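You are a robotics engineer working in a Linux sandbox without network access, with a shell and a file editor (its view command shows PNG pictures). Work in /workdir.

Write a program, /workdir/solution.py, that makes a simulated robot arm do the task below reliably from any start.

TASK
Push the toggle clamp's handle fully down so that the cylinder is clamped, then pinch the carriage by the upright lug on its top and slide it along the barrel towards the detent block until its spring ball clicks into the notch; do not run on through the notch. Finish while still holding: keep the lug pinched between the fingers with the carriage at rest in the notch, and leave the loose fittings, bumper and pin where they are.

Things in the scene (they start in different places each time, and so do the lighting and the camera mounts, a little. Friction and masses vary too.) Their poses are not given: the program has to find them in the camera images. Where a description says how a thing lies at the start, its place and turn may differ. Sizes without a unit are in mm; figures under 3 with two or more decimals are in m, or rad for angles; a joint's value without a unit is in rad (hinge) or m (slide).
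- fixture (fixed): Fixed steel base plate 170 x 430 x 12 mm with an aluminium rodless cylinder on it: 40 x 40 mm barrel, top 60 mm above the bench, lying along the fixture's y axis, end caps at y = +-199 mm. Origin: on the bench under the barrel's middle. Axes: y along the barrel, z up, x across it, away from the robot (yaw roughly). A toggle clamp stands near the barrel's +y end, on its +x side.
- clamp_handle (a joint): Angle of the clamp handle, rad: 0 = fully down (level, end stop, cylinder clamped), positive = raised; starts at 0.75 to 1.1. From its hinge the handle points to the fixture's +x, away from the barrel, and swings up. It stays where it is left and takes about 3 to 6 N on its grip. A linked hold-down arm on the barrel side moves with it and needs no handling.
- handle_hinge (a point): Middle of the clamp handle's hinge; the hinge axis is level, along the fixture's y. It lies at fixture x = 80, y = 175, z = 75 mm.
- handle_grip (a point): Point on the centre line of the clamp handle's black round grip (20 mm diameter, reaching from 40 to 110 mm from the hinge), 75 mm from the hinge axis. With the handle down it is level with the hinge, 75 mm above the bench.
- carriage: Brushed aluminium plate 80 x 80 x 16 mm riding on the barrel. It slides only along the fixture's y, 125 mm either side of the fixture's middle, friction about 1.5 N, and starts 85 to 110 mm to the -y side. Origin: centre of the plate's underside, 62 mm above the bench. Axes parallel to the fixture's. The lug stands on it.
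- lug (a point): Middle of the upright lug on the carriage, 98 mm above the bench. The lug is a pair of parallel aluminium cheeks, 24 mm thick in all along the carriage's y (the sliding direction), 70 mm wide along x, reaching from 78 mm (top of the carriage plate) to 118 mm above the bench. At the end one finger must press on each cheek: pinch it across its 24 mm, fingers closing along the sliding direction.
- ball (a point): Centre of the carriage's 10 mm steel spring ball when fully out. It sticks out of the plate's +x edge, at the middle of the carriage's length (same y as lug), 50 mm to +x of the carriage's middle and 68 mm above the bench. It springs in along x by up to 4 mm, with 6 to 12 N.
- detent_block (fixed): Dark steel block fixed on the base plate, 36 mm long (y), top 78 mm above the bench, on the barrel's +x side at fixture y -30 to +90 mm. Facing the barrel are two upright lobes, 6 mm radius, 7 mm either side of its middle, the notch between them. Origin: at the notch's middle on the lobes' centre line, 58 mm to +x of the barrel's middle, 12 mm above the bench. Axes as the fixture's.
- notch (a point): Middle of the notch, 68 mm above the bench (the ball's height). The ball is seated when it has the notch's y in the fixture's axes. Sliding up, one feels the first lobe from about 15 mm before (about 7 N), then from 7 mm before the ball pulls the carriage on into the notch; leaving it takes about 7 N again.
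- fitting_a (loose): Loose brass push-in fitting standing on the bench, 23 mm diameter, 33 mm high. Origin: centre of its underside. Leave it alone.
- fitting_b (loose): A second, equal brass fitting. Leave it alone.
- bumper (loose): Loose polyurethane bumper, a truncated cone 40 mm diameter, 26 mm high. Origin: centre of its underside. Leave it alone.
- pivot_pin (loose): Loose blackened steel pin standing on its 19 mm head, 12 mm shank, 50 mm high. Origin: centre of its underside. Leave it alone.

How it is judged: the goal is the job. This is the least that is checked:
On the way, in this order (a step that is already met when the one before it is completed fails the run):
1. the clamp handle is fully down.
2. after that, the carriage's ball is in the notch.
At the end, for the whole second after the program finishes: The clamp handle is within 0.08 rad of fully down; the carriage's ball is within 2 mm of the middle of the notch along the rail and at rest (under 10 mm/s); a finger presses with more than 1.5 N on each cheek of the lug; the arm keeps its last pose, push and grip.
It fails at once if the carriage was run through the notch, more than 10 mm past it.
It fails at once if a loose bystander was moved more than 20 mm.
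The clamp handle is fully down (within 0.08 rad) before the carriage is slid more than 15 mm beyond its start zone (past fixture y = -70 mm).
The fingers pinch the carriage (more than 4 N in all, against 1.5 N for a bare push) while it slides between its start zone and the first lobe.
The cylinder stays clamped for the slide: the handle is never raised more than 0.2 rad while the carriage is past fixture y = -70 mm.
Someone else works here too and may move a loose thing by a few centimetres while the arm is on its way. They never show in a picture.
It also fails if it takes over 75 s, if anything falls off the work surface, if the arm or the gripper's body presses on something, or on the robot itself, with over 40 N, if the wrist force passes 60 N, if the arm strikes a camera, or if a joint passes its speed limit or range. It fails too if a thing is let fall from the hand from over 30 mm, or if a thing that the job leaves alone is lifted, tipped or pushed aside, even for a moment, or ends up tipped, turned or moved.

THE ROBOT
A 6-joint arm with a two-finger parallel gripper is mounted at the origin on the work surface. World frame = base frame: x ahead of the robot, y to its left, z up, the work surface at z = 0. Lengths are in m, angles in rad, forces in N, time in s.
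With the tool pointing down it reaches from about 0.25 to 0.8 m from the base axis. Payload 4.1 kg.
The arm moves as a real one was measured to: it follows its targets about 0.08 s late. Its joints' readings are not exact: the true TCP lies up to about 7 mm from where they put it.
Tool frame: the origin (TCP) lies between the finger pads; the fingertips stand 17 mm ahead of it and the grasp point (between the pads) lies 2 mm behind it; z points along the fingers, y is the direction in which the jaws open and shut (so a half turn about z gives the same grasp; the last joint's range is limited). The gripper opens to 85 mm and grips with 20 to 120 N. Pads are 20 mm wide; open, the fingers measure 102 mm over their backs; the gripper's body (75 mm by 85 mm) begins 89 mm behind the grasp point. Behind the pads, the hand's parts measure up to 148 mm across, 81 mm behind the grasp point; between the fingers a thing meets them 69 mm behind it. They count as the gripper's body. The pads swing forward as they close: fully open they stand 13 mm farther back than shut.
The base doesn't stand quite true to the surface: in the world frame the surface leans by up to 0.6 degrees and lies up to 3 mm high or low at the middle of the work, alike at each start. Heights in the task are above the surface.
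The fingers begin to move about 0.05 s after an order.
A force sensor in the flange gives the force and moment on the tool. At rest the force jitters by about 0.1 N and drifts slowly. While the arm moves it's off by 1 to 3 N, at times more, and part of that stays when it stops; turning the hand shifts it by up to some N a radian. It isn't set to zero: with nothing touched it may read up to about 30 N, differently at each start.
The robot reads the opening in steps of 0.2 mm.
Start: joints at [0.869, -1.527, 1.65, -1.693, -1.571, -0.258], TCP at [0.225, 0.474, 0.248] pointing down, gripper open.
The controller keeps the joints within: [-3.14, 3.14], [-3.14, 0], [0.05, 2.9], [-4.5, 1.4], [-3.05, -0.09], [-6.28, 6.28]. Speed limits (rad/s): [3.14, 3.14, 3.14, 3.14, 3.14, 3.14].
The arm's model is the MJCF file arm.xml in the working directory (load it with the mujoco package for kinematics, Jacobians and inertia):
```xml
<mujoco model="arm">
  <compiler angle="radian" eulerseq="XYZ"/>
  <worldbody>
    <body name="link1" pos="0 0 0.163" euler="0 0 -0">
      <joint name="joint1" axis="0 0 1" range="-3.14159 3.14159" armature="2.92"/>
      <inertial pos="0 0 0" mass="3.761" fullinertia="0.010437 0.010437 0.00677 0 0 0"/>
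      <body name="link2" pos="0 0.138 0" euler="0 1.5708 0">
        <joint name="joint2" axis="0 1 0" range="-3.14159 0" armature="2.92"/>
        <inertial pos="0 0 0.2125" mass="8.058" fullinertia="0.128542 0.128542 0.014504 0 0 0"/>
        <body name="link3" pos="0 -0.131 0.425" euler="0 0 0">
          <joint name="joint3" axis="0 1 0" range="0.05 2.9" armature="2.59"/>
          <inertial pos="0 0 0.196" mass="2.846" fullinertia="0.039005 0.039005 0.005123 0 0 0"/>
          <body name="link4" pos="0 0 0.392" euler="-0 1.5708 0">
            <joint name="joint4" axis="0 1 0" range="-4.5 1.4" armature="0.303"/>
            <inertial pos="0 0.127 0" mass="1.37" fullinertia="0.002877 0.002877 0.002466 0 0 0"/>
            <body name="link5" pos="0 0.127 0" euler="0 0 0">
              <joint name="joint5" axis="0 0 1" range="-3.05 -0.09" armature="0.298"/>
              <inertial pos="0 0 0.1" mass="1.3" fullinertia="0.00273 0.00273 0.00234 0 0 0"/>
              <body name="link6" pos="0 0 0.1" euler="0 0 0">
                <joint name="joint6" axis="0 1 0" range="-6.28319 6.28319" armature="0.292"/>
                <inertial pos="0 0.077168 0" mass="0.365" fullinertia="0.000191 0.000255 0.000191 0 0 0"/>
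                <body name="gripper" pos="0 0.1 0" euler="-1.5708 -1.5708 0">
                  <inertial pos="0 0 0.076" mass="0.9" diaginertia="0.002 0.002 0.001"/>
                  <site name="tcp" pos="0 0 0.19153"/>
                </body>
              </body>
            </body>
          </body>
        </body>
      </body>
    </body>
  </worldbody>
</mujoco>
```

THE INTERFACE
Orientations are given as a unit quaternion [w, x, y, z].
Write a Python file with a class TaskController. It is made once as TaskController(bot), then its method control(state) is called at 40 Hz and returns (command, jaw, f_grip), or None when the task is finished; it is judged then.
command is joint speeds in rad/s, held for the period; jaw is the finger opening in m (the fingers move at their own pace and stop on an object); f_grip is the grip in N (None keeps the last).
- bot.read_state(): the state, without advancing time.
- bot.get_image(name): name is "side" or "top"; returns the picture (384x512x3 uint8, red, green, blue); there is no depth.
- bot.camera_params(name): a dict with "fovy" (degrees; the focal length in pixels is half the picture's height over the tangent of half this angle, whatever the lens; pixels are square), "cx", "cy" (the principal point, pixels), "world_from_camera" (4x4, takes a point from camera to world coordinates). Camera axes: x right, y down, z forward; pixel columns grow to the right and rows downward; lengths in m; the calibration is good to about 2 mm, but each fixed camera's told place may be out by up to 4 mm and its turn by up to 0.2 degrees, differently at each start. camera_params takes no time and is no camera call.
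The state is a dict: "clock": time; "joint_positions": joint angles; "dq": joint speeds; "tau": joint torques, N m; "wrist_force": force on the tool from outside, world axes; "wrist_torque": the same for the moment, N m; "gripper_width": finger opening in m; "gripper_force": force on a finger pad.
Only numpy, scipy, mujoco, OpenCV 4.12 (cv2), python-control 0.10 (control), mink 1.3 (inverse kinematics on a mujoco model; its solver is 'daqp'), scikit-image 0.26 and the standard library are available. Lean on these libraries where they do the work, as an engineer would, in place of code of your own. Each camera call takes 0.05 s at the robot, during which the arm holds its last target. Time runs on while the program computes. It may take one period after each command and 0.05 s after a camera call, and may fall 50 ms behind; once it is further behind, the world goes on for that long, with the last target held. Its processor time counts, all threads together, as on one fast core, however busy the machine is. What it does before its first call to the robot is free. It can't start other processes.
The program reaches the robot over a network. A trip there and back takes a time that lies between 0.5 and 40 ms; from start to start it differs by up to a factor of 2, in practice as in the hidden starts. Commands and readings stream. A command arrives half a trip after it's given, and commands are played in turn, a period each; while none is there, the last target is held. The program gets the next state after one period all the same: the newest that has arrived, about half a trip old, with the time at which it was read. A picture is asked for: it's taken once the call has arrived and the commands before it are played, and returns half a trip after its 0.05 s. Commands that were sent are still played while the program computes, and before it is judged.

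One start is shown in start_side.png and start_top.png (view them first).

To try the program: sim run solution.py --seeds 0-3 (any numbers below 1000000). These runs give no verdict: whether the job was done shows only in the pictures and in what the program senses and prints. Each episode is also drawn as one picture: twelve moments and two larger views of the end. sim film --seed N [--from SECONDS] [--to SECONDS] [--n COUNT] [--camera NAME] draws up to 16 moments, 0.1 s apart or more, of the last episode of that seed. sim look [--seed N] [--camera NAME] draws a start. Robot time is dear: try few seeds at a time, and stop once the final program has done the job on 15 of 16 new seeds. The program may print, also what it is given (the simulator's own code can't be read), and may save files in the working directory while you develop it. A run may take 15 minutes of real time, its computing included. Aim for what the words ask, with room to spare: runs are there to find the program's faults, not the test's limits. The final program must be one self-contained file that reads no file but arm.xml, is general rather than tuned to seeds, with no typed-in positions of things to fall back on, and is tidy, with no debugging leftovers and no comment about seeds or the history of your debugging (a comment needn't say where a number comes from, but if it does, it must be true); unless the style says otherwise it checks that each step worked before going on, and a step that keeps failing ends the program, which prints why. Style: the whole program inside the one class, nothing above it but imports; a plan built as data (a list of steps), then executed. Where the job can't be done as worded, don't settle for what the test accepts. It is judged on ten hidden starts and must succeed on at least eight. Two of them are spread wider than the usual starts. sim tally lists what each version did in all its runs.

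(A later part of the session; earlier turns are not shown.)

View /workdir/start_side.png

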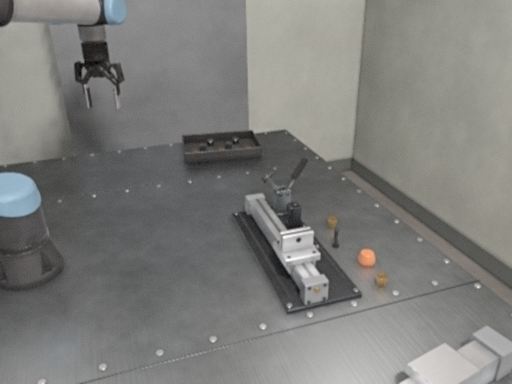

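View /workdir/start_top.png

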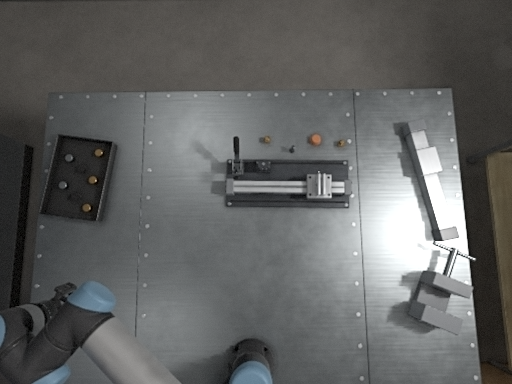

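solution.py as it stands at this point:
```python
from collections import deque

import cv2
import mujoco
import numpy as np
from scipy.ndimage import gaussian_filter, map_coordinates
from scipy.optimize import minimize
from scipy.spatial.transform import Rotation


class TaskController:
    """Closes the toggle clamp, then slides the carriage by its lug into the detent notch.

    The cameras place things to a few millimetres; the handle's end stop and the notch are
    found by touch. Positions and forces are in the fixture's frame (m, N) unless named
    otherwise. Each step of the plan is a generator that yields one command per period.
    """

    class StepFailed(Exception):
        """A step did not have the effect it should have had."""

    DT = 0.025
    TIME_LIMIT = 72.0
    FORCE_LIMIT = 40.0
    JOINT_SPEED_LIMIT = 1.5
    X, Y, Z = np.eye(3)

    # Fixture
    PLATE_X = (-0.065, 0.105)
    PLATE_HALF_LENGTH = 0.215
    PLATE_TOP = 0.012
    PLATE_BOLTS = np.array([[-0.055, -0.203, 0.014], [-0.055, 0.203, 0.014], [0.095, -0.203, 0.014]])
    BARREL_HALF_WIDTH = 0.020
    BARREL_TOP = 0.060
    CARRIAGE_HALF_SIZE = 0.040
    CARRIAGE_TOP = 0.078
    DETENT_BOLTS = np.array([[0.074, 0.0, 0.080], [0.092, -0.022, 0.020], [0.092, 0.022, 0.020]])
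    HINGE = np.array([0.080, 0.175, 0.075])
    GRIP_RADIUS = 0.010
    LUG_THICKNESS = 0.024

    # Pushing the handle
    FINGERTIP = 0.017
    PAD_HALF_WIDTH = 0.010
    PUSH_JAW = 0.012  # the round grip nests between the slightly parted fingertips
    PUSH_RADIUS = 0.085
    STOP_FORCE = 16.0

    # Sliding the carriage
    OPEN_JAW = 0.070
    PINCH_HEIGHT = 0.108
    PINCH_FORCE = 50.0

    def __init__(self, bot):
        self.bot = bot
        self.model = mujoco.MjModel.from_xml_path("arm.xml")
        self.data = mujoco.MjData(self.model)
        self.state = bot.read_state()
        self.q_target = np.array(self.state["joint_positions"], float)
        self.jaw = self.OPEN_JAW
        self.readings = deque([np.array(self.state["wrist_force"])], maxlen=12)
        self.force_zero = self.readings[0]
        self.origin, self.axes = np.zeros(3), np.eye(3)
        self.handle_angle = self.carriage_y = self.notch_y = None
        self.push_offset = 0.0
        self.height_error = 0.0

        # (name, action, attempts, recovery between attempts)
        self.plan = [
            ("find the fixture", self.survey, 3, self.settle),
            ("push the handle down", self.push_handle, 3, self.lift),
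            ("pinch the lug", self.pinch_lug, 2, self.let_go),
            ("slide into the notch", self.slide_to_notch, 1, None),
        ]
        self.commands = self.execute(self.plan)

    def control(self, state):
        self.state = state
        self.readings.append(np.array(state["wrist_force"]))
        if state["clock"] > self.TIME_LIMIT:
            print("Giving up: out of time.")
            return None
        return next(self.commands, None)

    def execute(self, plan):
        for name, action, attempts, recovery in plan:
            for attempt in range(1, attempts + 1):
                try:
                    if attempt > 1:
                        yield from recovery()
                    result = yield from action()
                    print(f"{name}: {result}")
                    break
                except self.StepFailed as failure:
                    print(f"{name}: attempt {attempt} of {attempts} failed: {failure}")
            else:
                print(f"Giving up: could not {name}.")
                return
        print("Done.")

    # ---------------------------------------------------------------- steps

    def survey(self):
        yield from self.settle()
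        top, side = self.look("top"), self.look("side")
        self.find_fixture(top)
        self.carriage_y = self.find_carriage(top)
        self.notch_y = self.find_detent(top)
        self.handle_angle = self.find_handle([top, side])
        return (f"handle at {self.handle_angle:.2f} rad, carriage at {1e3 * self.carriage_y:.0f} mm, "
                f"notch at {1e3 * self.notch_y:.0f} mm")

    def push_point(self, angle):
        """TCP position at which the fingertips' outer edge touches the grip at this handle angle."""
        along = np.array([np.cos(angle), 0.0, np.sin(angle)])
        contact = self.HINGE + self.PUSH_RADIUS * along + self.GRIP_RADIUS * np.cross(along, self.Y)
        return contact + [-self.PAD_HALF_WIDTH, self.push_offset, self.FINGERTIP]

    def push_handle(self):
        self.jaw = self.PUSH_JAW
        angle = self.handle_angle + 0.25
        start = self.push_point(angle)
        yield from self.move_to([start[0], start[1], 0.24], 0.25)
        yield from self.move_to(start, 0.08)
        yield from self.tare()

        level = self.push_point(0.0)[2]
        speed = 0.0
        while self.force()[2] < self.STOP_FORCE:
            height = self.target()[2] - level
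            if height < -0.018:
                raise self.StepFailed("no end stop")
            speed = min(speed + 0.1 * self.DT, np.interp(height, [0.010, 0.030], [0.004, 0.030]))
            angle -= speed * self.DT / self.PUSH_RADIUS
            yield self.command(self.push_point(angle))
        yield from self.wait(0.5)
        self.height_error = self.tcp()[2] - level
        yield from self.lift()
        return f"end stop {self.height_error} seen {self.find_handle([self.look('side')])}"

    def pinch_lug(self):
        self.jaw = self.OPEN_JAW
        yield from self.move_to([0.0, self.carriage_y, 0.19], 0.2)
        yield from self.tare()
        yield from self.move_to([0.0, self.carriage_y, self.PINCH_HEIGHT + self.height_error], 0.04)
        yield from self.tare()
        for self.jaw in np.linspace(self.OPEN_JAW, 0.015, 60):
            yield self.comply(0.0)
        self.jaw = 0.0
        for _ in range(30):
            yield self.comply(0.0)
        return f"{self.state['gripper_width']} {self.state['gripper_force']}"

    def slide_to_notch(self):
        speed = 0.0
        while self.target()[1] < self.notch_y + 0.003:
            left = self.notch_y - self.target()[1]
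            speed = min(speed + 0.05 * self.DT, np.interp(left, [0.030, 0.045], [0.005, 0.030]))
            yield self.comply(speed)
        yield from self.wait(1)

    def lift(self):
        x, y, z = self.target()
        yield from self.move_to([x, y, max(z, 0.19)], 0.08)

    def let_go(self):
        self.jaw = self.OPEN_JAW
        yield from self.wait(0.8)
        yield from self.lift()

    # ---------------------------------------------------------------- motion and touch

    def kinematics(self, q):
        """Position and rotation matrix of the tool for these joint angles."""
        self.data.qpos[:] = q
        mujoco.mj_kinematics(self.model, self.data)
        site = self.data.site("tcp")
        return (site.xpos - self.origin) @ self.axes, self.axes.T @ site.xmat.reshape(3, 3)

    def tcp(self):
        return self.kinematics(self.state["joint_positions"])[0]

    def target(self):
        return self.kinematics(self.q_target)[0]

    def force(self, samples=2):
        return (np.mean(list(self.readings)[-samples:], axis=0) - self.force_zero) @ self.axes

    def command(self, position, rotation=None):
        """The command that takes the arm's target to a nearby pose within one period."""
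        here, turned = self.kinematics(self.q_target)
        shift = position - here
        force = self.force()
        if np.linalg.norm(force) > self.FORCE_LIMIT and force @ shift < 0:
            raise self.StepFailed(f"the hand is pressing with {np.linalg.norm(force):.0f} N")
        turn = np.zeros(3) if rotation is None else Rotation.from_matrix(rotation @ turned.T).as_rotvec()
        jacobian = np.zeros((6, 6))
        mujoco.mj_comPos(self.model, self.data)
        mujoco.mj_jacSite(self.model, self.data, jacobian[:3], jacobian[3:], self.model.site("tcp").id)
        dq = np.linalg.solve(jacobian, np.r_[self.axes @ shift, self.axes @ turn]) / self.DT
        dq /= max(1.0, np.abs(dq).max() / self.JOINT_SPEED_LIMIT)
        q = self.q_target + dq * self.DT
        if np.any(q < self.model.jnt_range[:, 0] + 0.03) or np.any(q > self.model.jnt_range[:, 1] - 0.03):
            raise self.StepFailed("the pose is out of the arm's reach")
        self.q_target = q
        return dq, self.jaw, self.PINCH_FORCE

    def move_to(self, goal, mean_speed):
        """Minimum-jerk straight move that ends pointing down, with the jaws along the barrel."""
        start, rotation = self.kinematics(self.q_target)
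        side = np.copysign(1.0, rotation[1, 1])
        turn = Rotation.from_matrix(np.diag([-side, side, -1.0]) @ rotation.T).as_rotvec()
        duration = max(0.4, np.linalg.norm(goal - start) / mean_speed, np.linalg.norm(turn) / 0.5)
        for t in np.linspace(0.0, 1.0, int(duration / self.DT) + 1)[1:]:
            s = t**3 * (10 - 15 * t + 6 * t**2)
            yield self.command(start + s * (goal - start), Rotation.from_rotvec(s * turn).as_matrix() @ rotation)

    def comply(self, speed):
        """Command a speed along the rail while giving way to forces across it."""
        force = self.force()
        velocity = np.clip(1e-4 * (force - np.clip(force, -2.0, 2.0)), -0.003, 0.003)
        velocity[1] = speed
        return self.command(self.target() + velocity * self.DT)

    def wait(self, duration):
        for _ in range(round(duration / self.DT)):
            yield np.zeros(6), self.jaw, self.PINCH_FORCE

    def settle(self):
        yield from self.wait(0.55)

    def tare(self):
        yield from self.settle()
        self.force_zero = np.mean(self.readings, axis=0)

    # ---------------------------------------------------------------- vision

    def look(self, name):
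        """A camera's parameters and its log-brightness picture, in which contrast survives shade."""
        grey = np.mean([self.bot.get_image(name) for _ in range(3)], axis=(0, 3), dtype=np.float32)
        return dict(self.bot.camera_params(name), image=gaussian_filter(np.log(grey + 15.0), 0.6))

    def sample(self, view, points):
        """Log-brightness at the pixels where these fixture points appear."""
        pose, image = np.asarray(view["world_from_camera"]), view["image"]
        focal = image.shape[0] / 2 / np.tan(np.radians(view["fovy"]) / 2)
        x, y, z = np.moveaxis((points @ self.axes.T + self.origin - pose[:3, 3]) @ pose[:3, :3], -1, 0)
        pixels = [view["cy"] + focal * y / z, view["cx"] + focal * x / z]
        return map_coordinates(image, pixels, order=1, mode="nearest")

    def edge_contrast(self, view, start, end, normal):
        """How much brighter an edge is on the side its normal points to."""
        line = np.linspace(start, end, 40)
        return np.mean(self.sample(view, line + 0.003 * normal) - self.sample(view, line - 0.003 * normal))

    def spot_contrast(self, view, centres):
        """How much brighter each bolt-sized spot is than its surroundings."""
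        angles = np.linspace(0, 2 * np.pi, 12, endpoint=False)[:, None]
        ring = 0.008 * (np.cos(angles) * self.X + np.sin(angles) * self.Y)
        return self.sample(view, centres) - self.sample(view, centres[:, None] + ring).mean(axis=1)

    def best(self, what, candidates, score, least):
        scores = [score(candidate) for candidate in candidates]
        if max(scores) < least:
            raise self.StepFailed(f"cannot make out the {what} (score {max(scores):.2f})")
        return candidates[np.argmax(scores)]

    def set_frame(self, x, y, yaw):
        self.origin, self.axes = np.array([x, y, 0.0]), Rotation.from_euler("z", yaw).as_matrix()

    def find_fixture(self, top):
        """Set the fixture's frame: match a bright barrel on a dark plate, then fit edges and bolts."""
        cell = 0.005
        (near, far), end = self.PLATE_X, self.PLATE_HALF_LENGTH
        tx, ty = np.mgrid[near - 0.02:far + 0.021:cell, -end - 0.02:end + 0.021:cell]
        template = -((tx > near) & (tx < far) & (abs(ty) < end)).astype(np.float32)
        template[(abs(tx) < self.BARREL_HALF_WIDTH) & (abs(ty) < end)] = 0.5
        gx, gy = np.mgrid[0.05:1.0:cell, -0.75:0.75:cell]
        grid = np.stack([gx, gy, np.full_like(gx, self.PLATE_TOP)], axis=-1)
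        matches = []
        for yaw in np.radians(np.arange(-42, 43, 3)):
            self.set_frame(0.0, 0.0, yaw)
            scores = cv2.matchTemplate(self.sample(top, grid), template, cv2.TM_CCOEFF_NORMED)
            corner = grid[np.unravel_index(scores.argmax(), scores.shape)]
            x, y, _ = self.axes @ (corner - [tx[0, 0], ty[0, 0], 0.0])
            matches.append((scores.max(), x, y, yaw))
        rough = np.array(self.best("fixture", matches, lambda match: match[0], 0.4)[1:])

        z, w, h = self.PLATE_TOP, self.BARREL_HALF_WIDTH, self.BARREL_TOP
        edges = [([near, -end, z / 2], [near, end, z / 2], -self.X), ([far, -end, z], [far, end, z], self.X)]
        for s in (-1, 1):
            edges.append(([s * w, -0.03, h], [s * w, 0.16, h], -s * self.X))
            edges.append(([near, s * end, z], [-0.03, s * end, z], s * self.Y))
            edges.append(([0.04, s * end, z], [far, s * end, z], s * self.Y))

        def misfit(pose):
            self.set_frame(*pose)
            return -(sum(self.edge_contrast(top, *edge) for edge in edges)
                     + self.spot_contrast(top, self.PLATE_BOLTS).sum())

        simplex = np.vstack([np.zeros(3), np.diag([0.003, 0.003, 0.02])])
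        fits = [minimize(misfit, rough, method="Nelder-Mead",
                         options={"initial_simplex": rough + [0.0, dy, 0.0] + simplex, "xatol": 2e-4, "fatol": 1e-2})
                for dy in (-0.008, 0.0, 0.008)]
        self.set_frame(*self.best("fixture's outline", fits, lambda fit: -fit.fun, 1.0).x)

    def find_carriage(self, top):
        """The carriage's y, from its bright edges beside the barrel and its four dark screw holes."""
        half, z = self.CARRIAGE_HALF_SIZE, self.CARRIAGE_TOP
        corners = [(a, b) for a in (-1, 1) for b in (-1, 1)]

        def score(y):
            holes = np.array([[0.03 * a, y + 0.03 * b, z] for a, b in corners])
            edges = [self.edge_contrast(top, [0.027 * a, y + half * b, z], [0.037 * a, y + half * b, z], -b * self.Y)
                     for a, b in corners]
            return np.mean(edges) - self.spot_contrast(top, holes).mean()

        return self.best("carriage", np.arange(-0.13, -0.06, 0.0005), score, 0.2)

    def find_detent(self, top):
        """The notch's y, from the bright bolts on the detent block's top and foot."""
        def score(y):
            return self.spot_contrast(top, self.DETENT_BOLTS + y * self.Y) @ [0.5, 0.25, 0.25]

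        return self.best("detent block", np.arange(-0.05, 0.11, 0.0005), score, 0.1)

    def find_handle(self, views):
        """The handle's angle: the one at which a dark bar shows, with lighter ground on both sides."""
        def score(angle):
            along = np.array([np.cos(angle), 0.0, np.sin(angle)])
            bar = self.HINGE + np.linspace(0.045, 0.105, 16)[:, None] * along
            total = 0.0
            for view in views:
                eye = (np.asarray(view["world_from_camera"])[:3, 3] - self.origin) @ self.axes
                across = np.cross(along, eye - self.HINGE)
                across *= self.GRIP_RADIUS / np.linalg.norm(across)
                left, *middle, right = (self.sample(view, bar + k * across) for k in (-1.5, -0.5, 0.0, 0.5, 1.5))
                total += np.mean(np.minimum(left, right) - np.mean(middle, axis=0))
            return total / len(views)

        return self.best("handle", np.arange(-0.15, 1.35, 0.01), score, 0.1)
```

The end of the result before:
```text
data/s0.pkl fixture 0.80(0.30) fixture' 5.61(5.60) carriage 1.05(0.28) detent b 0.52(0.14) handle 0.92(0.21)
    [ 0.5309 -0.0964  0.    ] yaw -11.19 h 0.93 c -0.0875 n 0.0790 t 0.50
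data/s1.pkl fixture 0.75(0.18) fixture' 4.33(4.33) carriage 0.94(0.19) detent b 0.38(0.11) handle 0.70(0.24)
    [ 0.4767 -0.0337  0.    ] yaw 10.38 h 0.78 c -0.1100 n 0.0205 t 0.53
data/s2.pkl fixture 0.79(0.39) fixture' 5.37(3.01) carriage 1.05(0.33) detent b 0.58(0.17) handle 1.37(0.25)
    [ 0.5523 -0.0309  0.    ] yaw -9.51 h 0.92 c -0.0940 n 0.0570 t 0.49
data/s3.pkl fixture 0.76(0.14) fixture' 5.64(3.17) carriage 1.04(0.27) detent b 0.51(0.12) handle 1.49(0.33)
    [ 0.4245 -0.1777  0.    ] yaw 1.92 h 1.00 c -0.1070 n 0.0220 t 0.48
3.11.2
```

```bash
cd /workdir; cat > dev/plot.py <<'E'
import sys,pickle,numpy as np,matplotlib;matplotlib.use('Agg');import matplotlib.pyplot as P
ks=sys.argv[1:];fig,A=P.subplots(len(ks),4,figsize=(20,4*len(ks)),squeeze=False)
for k,a in zip(ks,A):
    d=pickle.load(open(f'data/r_{k}.pkl','rb'));n=np.array([l[0] for l in d['log']]);L=np.array([l[1] for l in d['log']])
    h=L[n=='push_handle'];a[0].plot(h[:,0],h[:,7:10]);a[0].twinx().plot(h[:,0],h[:,[3,6]]*1e3,'k',lw=.5);a[0].set_title(k)
    h=L[(n!='push_handle')&(n!='survey')];a[1].plot(h[:,0],h[:,7:10]);a[1].twinx().plot(h[:,0],h[:,10:12]*[1e3,1],'k',lw=.5)
    h=L[(n=='slide_to_notch')|(n=='seat')];y=(h[:,2]-d['notch'])*1e3;a[2].plot(y,h[:,7:10]);a[2].set_xlim(-35,12)
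    h=h[-200:];a[3].plot(h[:,0],h[:,7:10]);a[3].twinx().plot(h[:,0],(h[:,[2,5]]-d['notch'])*1e3,'k',lw=.5)
    for x in a:x.grid()
P.tight_layout();P.savefig('dev/t.png',dpi=90)
E
cat solution.py dev/tail.py > dev/logged.py; sim run dev/logged.py --seeds 0 | tee dev/out; python dev/plot.py $(awk '$1=="log"{print $2}' dev/out)
```

```text
seed 0: ran (33.54 s, 0.36 s of it while the program computed)
  peaks (forces smoothed over 0.04 s; joint_speed as a share of its limit): {'wrist_N': 20.54, 'joint_speed': 0.25}
  printed:
    find the fixture: handle at 0.93 rad, carriage at -87 mm, notch at 79 mm
    push the handle down: end stop 0.005672843555928356 seen -0.0399999999999999
    pinch the lug: 0.021424 49.102651476860046
    slide into the notch: None
    Done.
    log 7414 [ 0.531 -0.096  0.   ] yaw -11.2
seed 0 drawn, picture: /workdir/pics/film_5_0.png
1 run
```

View /workdir/pics/film_5_0.png

View /workdir/dev/t.png

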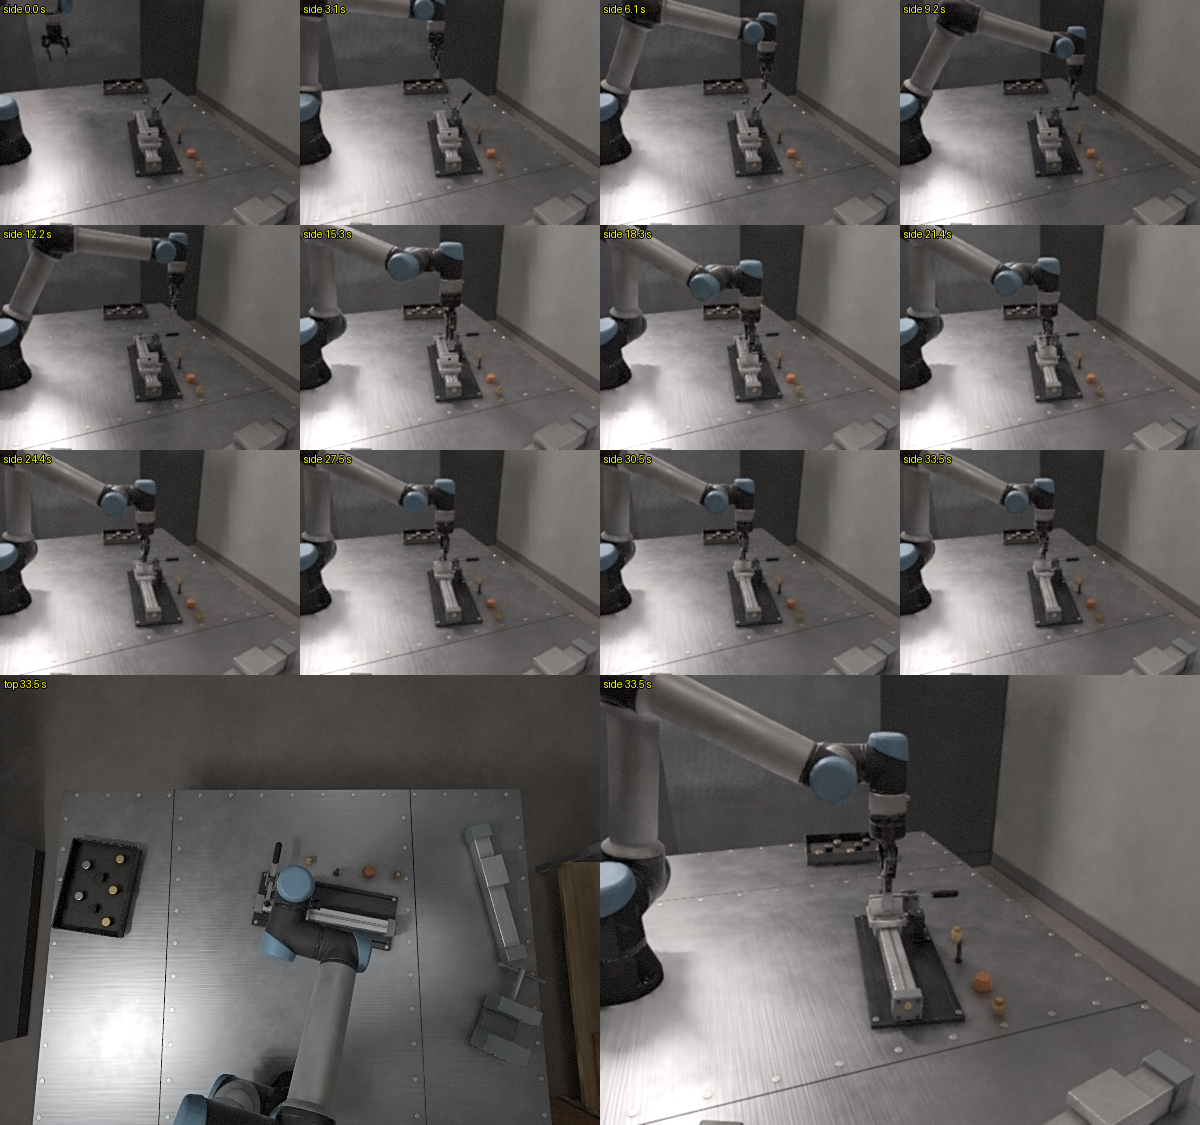

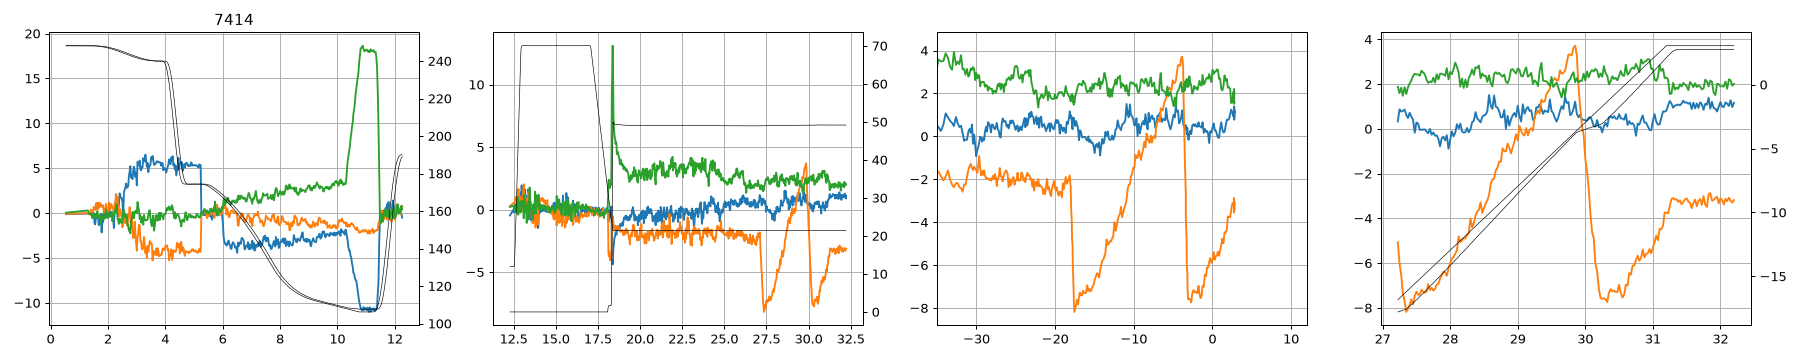

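```bash
cd /workdir; cat > dev/edit.py <<'E'
s=open('solution.py').read()
a=s.index("    def push_handle(self):");b=s.index("    def lift(self):")
s=s[:a]+'''    def push_handle(self):
        """Sweep the fingertips along the grip's arc until they feel the end stop."""
        self.jaw = self.PUSH_JAW
        angle = self.handle_angle + 0.25
        start = self.push_point(angle)
        yield from self.move_to([start[0], start[1], self.TRAVEL_HEIGHT], 0.25)
        yield from self.move_to(start, 0.06)
        yield from self.tare()

        level = self.push_point(0.0)[2]
        speed = side_push = 0.0
        while self.force()[2] < self.STOP_FORCE and self.tcp()[2] > level - 0.020:
            height = self.target()[2] - level
            speed = min(speed + 0.1 * self.DT, np.interp(height, [0.012, 0.032], [0.004, 0.030]))
            angle -= speed * self.DT / self.PUSH_RADIUS
            side_push = max(side_push, self.force()[1], key=abs)
            yield self.command(self.push_point(angle))
        yield from self.wait(0.3)
        height = self.tcp()[2] - level
        yield from self.lift()

        if abs(height) > 0.016:
            # A grip met off-centre pushes the fingers away from itself, so aim the other way next.
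            self.push_offset -= np.copysign(0.008, side_push)
            raise self.StepFailed(f"no end stop near level; the push ended {1e3 * height:+.0f} mm from it")
        self.best("lowered handle", np.arange(-0.15, 0.15, 0.01), self.handle_score([self.look("side")]), 0.05)
        self.height_error = height
        return f"end stop felt {1e3 * height:+.1f} mm from its nominal height, handle seen level"

    def pinch_lug(self):
        self.jaw = self.OPEN_JAW
        yield from self.move_to([0.0, self.carriage_y, self.TRAVEL_HEIGHT], 0.2)
        yield from self.move_to([0.0, self.carriage_y, self.PINCH_HEIGHT + 0.045], 0.1)
        yield from self.tare()
        yield from self.move_to([0.0, self.carriage_y, self.PINCH_HEIGHT + self.height_error], 0.02, force_limit=12.0)
        yield from self.tare()
        while self.jaw > 0.0:
            self.jaw = max(0.0, self.jaw - 0.03 * self.DT)
            yield self.comply(0.0)
        for _ in range(20):
            yield self.comply(0.0)
        self.check_pinch()
        return f"{self.state['gripper_force']:.0f} N at {1e3 * self.state['gripper_width']:.1f} mm"

    def check_pinch(self):
        width, force = self.state["gripper_width"], self.state["gripper_force"]
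        if abs(width - self.LUG_THICKNESS) > 0.006 or force < 0.3 * self.PINCH_FORCE:
            raise self.StepFailed(f"the lug is not pinched ({force:.0f} N at {1e3 * width:.1f} mm)")

    def slide_to_notch(self):
        click_y = yield from self.slide_until_click()
        centring = yield from self.test_seat(click_y)
        self.check_pinch()
        return (f"click {1e3 * (click_y - self.notch_y):+.1f} mm from where the notch was seen, "
                f"centring force {centring:.1f} N, resting {1e3 * (self.tcp()[1] - click_y):+.1f} mm from the click")

    def slide_until_click(self):
        """Slide up the rail and return the hand's y at the click.

        The ball resists on its way up the first lobe, pulls on its way down, and resists
        abruptly at the notch. Only force differences are used, as the sensor's zero wanders.
        """
        places, forces = [], []

        def felt(near, far):
            """The forces along the rail while the hand was between near and far behind its present place."""
            behind = places[-1] - np.array(places)
            window = np.array(forces)[(behind >= near) & (behind <= far)]
            return window if window.size else np.array(forces[-1:])

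        speed, lobe_y = 0.0, None
        limit = self.notch_y + 0.012
        while (y := self.tcp()[1]) < limit:
            self.check_pinch()
            force = self.force()[1]
            places.append(y)
            forces.append(force)
            if self.notch_y - y < self.CREEP_DISTANCE:
                pull = felt(0.0, 0.002).max()
                if min(pull - felt(0.011, 0.014).mean(), pull - force) > self.CLICK_DROP:
                    return y
                if lobe_y is None and felt(0.001, 0.004).mean() - force > self.LOBE_DROP:
                    lobe_y = y
                    limit = lobe_y + self.LOBE_TO_NOTCH + 0.003
            speed = min(speed + 0.05 * self.DT,
                        np.interp(self.notch_y - y - self.CREEP_DISTANCE, [0.004, 0.022], [0.004, 0.030]))
            yield self.comply(speed)
        raise self.StepFailed("no lobe felt" if lobe_y is None else "no click after the first lobe")

    def test_seat(self, y):
        """Lean on the carriage each way and come to rest at y; a seated ball pushes back both times."""
        forces = []
        for lean in (0.001, -0.001, 0.0):
            yield from self.slide_to(y + lean, 0.004)
            yield from self.settle()
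            forces.append(self.force(8)[1])
        centring = (forces[1] - forces[0]) / 2
        if centring < self.SEAT_FORCE:
            raise self.StepFailed(f"the ball is not seated (centring force {centring:.1f} N)")
        return centring

    def back_off(self):
        yield from self.slide_to(self.notch_y - self.CREEP_DISTANCE - 0.005, 0.01)
        yield from self.settle()

'''+s[b:]
def rep(a,b):
    global s
    assert s.count(a)==1,a
    s=s.replace(a,b)
rep('''        x, y, z = self.target()
        yield from self.move_to([x, y, max(z, 0.19)], 0.08)''','''        x, y, _ = self.target()
        yield from self.move_to([x, y, self.TRAVEL_HEIGHT], 0.1)''')
rep('self.slide_to_notch, 1, None','self.slide_to_notch, 3, self.back_off')
rep('''    OPEN_JAW = 0.070
    PINCH_HEIGHT = 0.108
    PINCH_FORCE = 50.0
''','''    OPEN_JAW = 0.075
    PINCH_HEIGHT = 0.107
    PINCH_FORCE = 45.0
    CREEP_DISTANCE = 0.030
    LOBE_DROP = 3.5
    CLICK_DROP = 5.0
    SEAT_FORCE = 2.8  # more than the rail's friction alone gives
''')
rep("    JOINT_SPEED_LIMIT = 1.5\n","    JOINT_SPEED_LIMIT = 1.5\n    TRAVEL_HEIGHT = 0.24\n")
rep("    LUG_THICKNESS = 0.024\n","    LUG_THICKNESS = 0.024\n    LOBE_TO_NOTCH = 0.015\n")
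rep("def command(self, position, rotation=None):","def command(self, position, rotation=None, force_limit=FORCE_LIMIT):")
rep("> self.FORCE_LIMIT and","> force_limit and")
rep("def move_to(self, goal, mean_speed):","def move_to(self, goal, mean_speed, force_limit=FORCE_LIMIT):")
rep('''            yield self.command(start + s * (goal - start), Rotation.from_rotvec(s * turn).as_matrix() @ rotation)
''','''            turned = Rotation.from_rotvec(s * turn).as_matrix() @ rotation
            yield self.command(start + s * (goal - start), turned, force_limit)
''')
rep('''    def wait(self''','''    def slide_to(self, y, speed):
        while abs(left := y - self.target()[1]) > 1e-5:
            yield self.comply(np.clip(left / self.DT, -speed, speed))

    def wait(self''')
rep('''    def find_handle(self, views):
        """The handle's angle: the one at which a dark bar shows, with lighter ground on both sides."""''','''    def handle_score(self, views):
        """A function of the handle's angle: how clearly a dark bar shows there, with lighter ground on both sides."""''')
rep('''        return self.best("handle", np.arange(-0.15, 1.35, 0.01), score, 0.1)''','        return score')
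rep('self.find_handle([top, side])','self.best("handle", np.arange(0.0, 1.35, 0.01), self.handle_score([top, side]), 0.1)')
rep('''    def best(self, what, candidates, score, least):
''','''    def best(self, what, candidates, score, least):
        """The candidate with the highest score; the step fails if that score is too low to trust."""
''')
open('solution.py','w').write(s)
E
python dev/edit.py; cat solution.py dev/tail.py > dev/logged.py; sim run dev/logged.py --seeds 1-4 | tee dev/out; python dev/plot.py $(awk '$1=="log"{print $2}' dev/out)
```

View /workdir/dev/t.png

```text
seed 1: ran (34.58 s, 0.36 s of it while the program computed)
  peaks (forces smoothed over 0.04 s; joint_speed as a share of its limit): {'wrist_N': 21.77, 'joint_speed': 0.28}
  printed:
    find the fixture: handle at 0.78 rad, carriage at -110 mm, notch at 21 mm
    push the handle down: end stop felt +6.1 mm from its nominal height, handle seen level
    pinch the lug: 44 N at 21.8 mm
    slide into the notch: click -9.6 mm from where the notch was seen, centring force 6.6 N, resting -0.1 mm from the click
    Done.
    log 14790 [ 0.477 -0.034  0.   ] yaw 10.4
seed 2: ran (38.22 s, 0.34 s of it while the program computed)
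  peaks (forces smoothed over 0.04 s; joint_speed as a share of its limit): {'wrist_N': 20.52, 'joint_speed': 0.27}
  printed:
    find the fixture: handle at 0.92 rad, carriage at -94 mm, notch at 57 mm
    push the handle down: end stop felt +5.7 mm from its nominal height, handle seen level
    pinch the lug: 44 N at 21.8 mm
    slide into the notch: click -2.7 mm from where the notch was seen, centring force 5.7 N, resting -0.1 mm from the click
    Done.
    log 25230 [ 0.552 -0.031  0.   ] yaw -9.5
seed 3: ran (39.05 s, 0.35 s of it while the program computed)
  peaks (forces smoothed over 0.04 s; joint_speed as a share of its limit): {'wrist_N': 22.68, 'joint_speed': 0.35}
  printed:
    find the fixture: handle at 1.00 rad, carriage at -107 mm, notch at 22 mm
    push the handle down: end stop felt +1.9 mm from its nominal height, handle seen level
    pinch the lug: 44 N at 22.0 mm
    slide into the notch: click -0.0 mm from where the notch was seen, centring force 7.2 N, resting -0.1 mm from the click
    Done.
    log 59695 [ 0.425 -0.178  0.   ] yaw 1.9
seed 4: ran (38.42 s, 0.33 s of it while the program computed)
  peaks (forces smoothed over 0.04 s; joint_speed as a share of its limit): {'wrist_N': 21.15, 'joint_speed': 0.25}
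  printed:
    find the fixture: handle at 1.02 rad, carriage at -96 mm, notch at 15 mm
    push the handle down: end stop felt +3.9 mm from its nominal height, handle seen level
    pinch the lug: 44 N at 22.0 mm
    slide into the notch: click +0.2 mm from where the notch was seen, centring force 6.3 N, resting -0.1 mm from the click
    Done.
    log 15485 [0.5   0.005 0.   ] yaw -9.8
seed 1 drawn, picture: /workdir/pics/film_9_1.png
seed 2 drawn, picture: /workdir/pics/film_9_2.png
seed 3 drawn, picture: /workdir/pics/film_9_3.png
seed 4 drawn, picture: /workdir/pics/film_9_4.png
4 run
```

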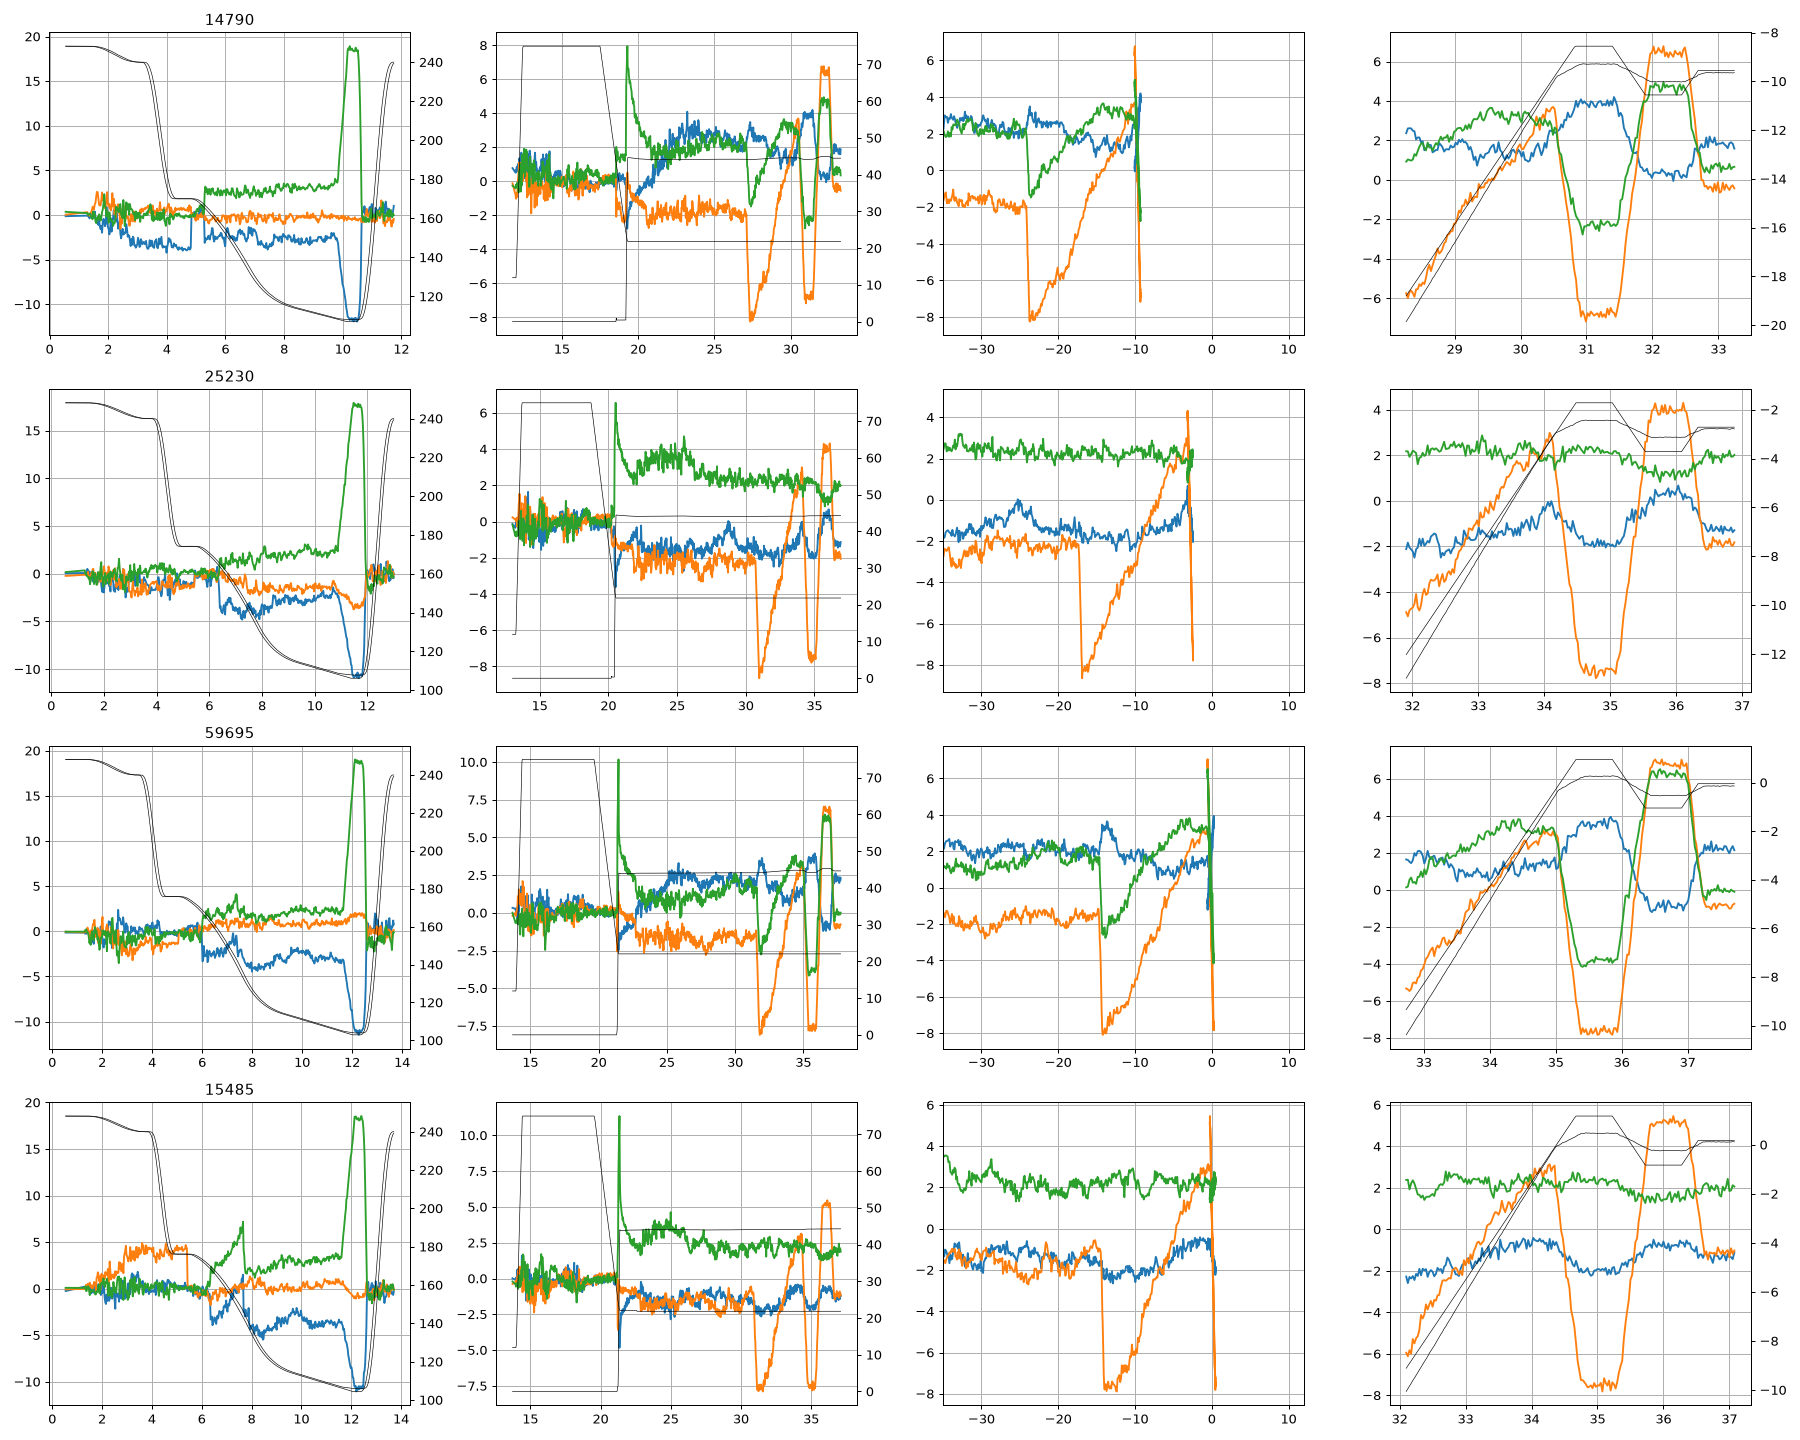

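```bash
cd /workdir; cat > dev/h.py <<'E'
import sys,pickle,glob,numpy as np
sys.path.insert(0,'.')
from solution import TaskController as T
class B:
    def __init__(s,d):s.d=d;s.last=False
    def read_state(s):return s.d['state']
    def get_image(s,n):return s.d['last_'+n] if s.last else s.d[n][0]
    def camera_params(s,n):return s.d[n][1]
for f in sorted(glob.glob('data/r_*')):
    d=pickle.load(open(f,'rb'));b=B(d);c=T(b);c.origin,c.axes=d['origin'],d['axes'];A=np.arange(-.15,1.35,.01);print(f,end='')
    for b.last in(0,1):
        sc=c.handle_score([c.look('side')]);v=np.array([sc(a) for a in A]);print('  | level %.2f raised %.2f at %.2f'%(v[A<.15].max(),v[A>.3].max(),A[v.argmax()]),end='')
    print()
E
python dev/h.py
python - <<'E'
s=open('solution.py').read()
def rep(a,b):
    global s
    assert s.count(a)==1,a
    s=s.replace(a,b)
rep('''        while self.force()[2] < self.STOP_FORCE and self.tcp()[2] > level - 0.020:
            height = self.target()[2] - level
''','''        while (height := self.target()[2] - level) > -0.020:
            if self.force() @ [-np.sin(angle), 0.0, np.cos(angle)] > self.STOP_FORCE:
                break
''')
rep("CREEP_DISTANCE = 0.030","CREEP_DISTANCE = 0.034")
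open('solution.py','w').write(s)
E
sed 's/self.push_offset = 0.0$/self.push_offset = 0.011/' solution.py | cat - dev/tail.py > dev/inject.py; sim run dev/inject.py --seeds 1 | tee dev/out; python dev/plot.py $(awk '$1=="log"{print $2}' dev/out)
```

View /workdir/dev/t.png

```text
data/r_14790.pkl  | level -0.00 raised 0.48 at 0.77  | level 0.65 raised -0.07 at -0.09
data/r_15485.pkl  | level -0.01 raised 0.24 at 1.01  | level 0.57 raised -0.01 at 0.01
data/r_25230.pkl  | level -0.00 raised 1.56 at 0.92  | level 1.42 raised -0.01 at 0.06
data/r_59695.pkl  | level -0.02 raised 1.62 at 0.99  | level 1.55 raised -0.04 at -0.02
data/r_7414.pkl  | level 0.01 raised 0.95 at 0.94  | level 0.93 raised -0.00 at -0.04
seed 1: ran (38.55 s, 0.38 s of it while the program computed)
  peaks (forces smoothed over 0.04 s; joint_speed as a share of its limit): {'wrist_N': 17.86, 'joint_speed': 0.27}
  printed:
    find the fixture: handle at 0.78 rad, carriage at -110 mm, notch at 21 mm
    push the handle down: end stop felt -3.3 mm from its nominal height, handle seen level
    pinch the lug: 44 N at 22.2 mm
    slide into the notch: click -9.5 mm from where the notch was seen, centring force 6.9 N, resting -0.1 mm from the click
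    Done.
    log 14790 [ 0.477 -0.034  0.   ] yaw 10.4
seed 1 drawn, picture: /workdir/pics/film_10_1.png
1 run
```

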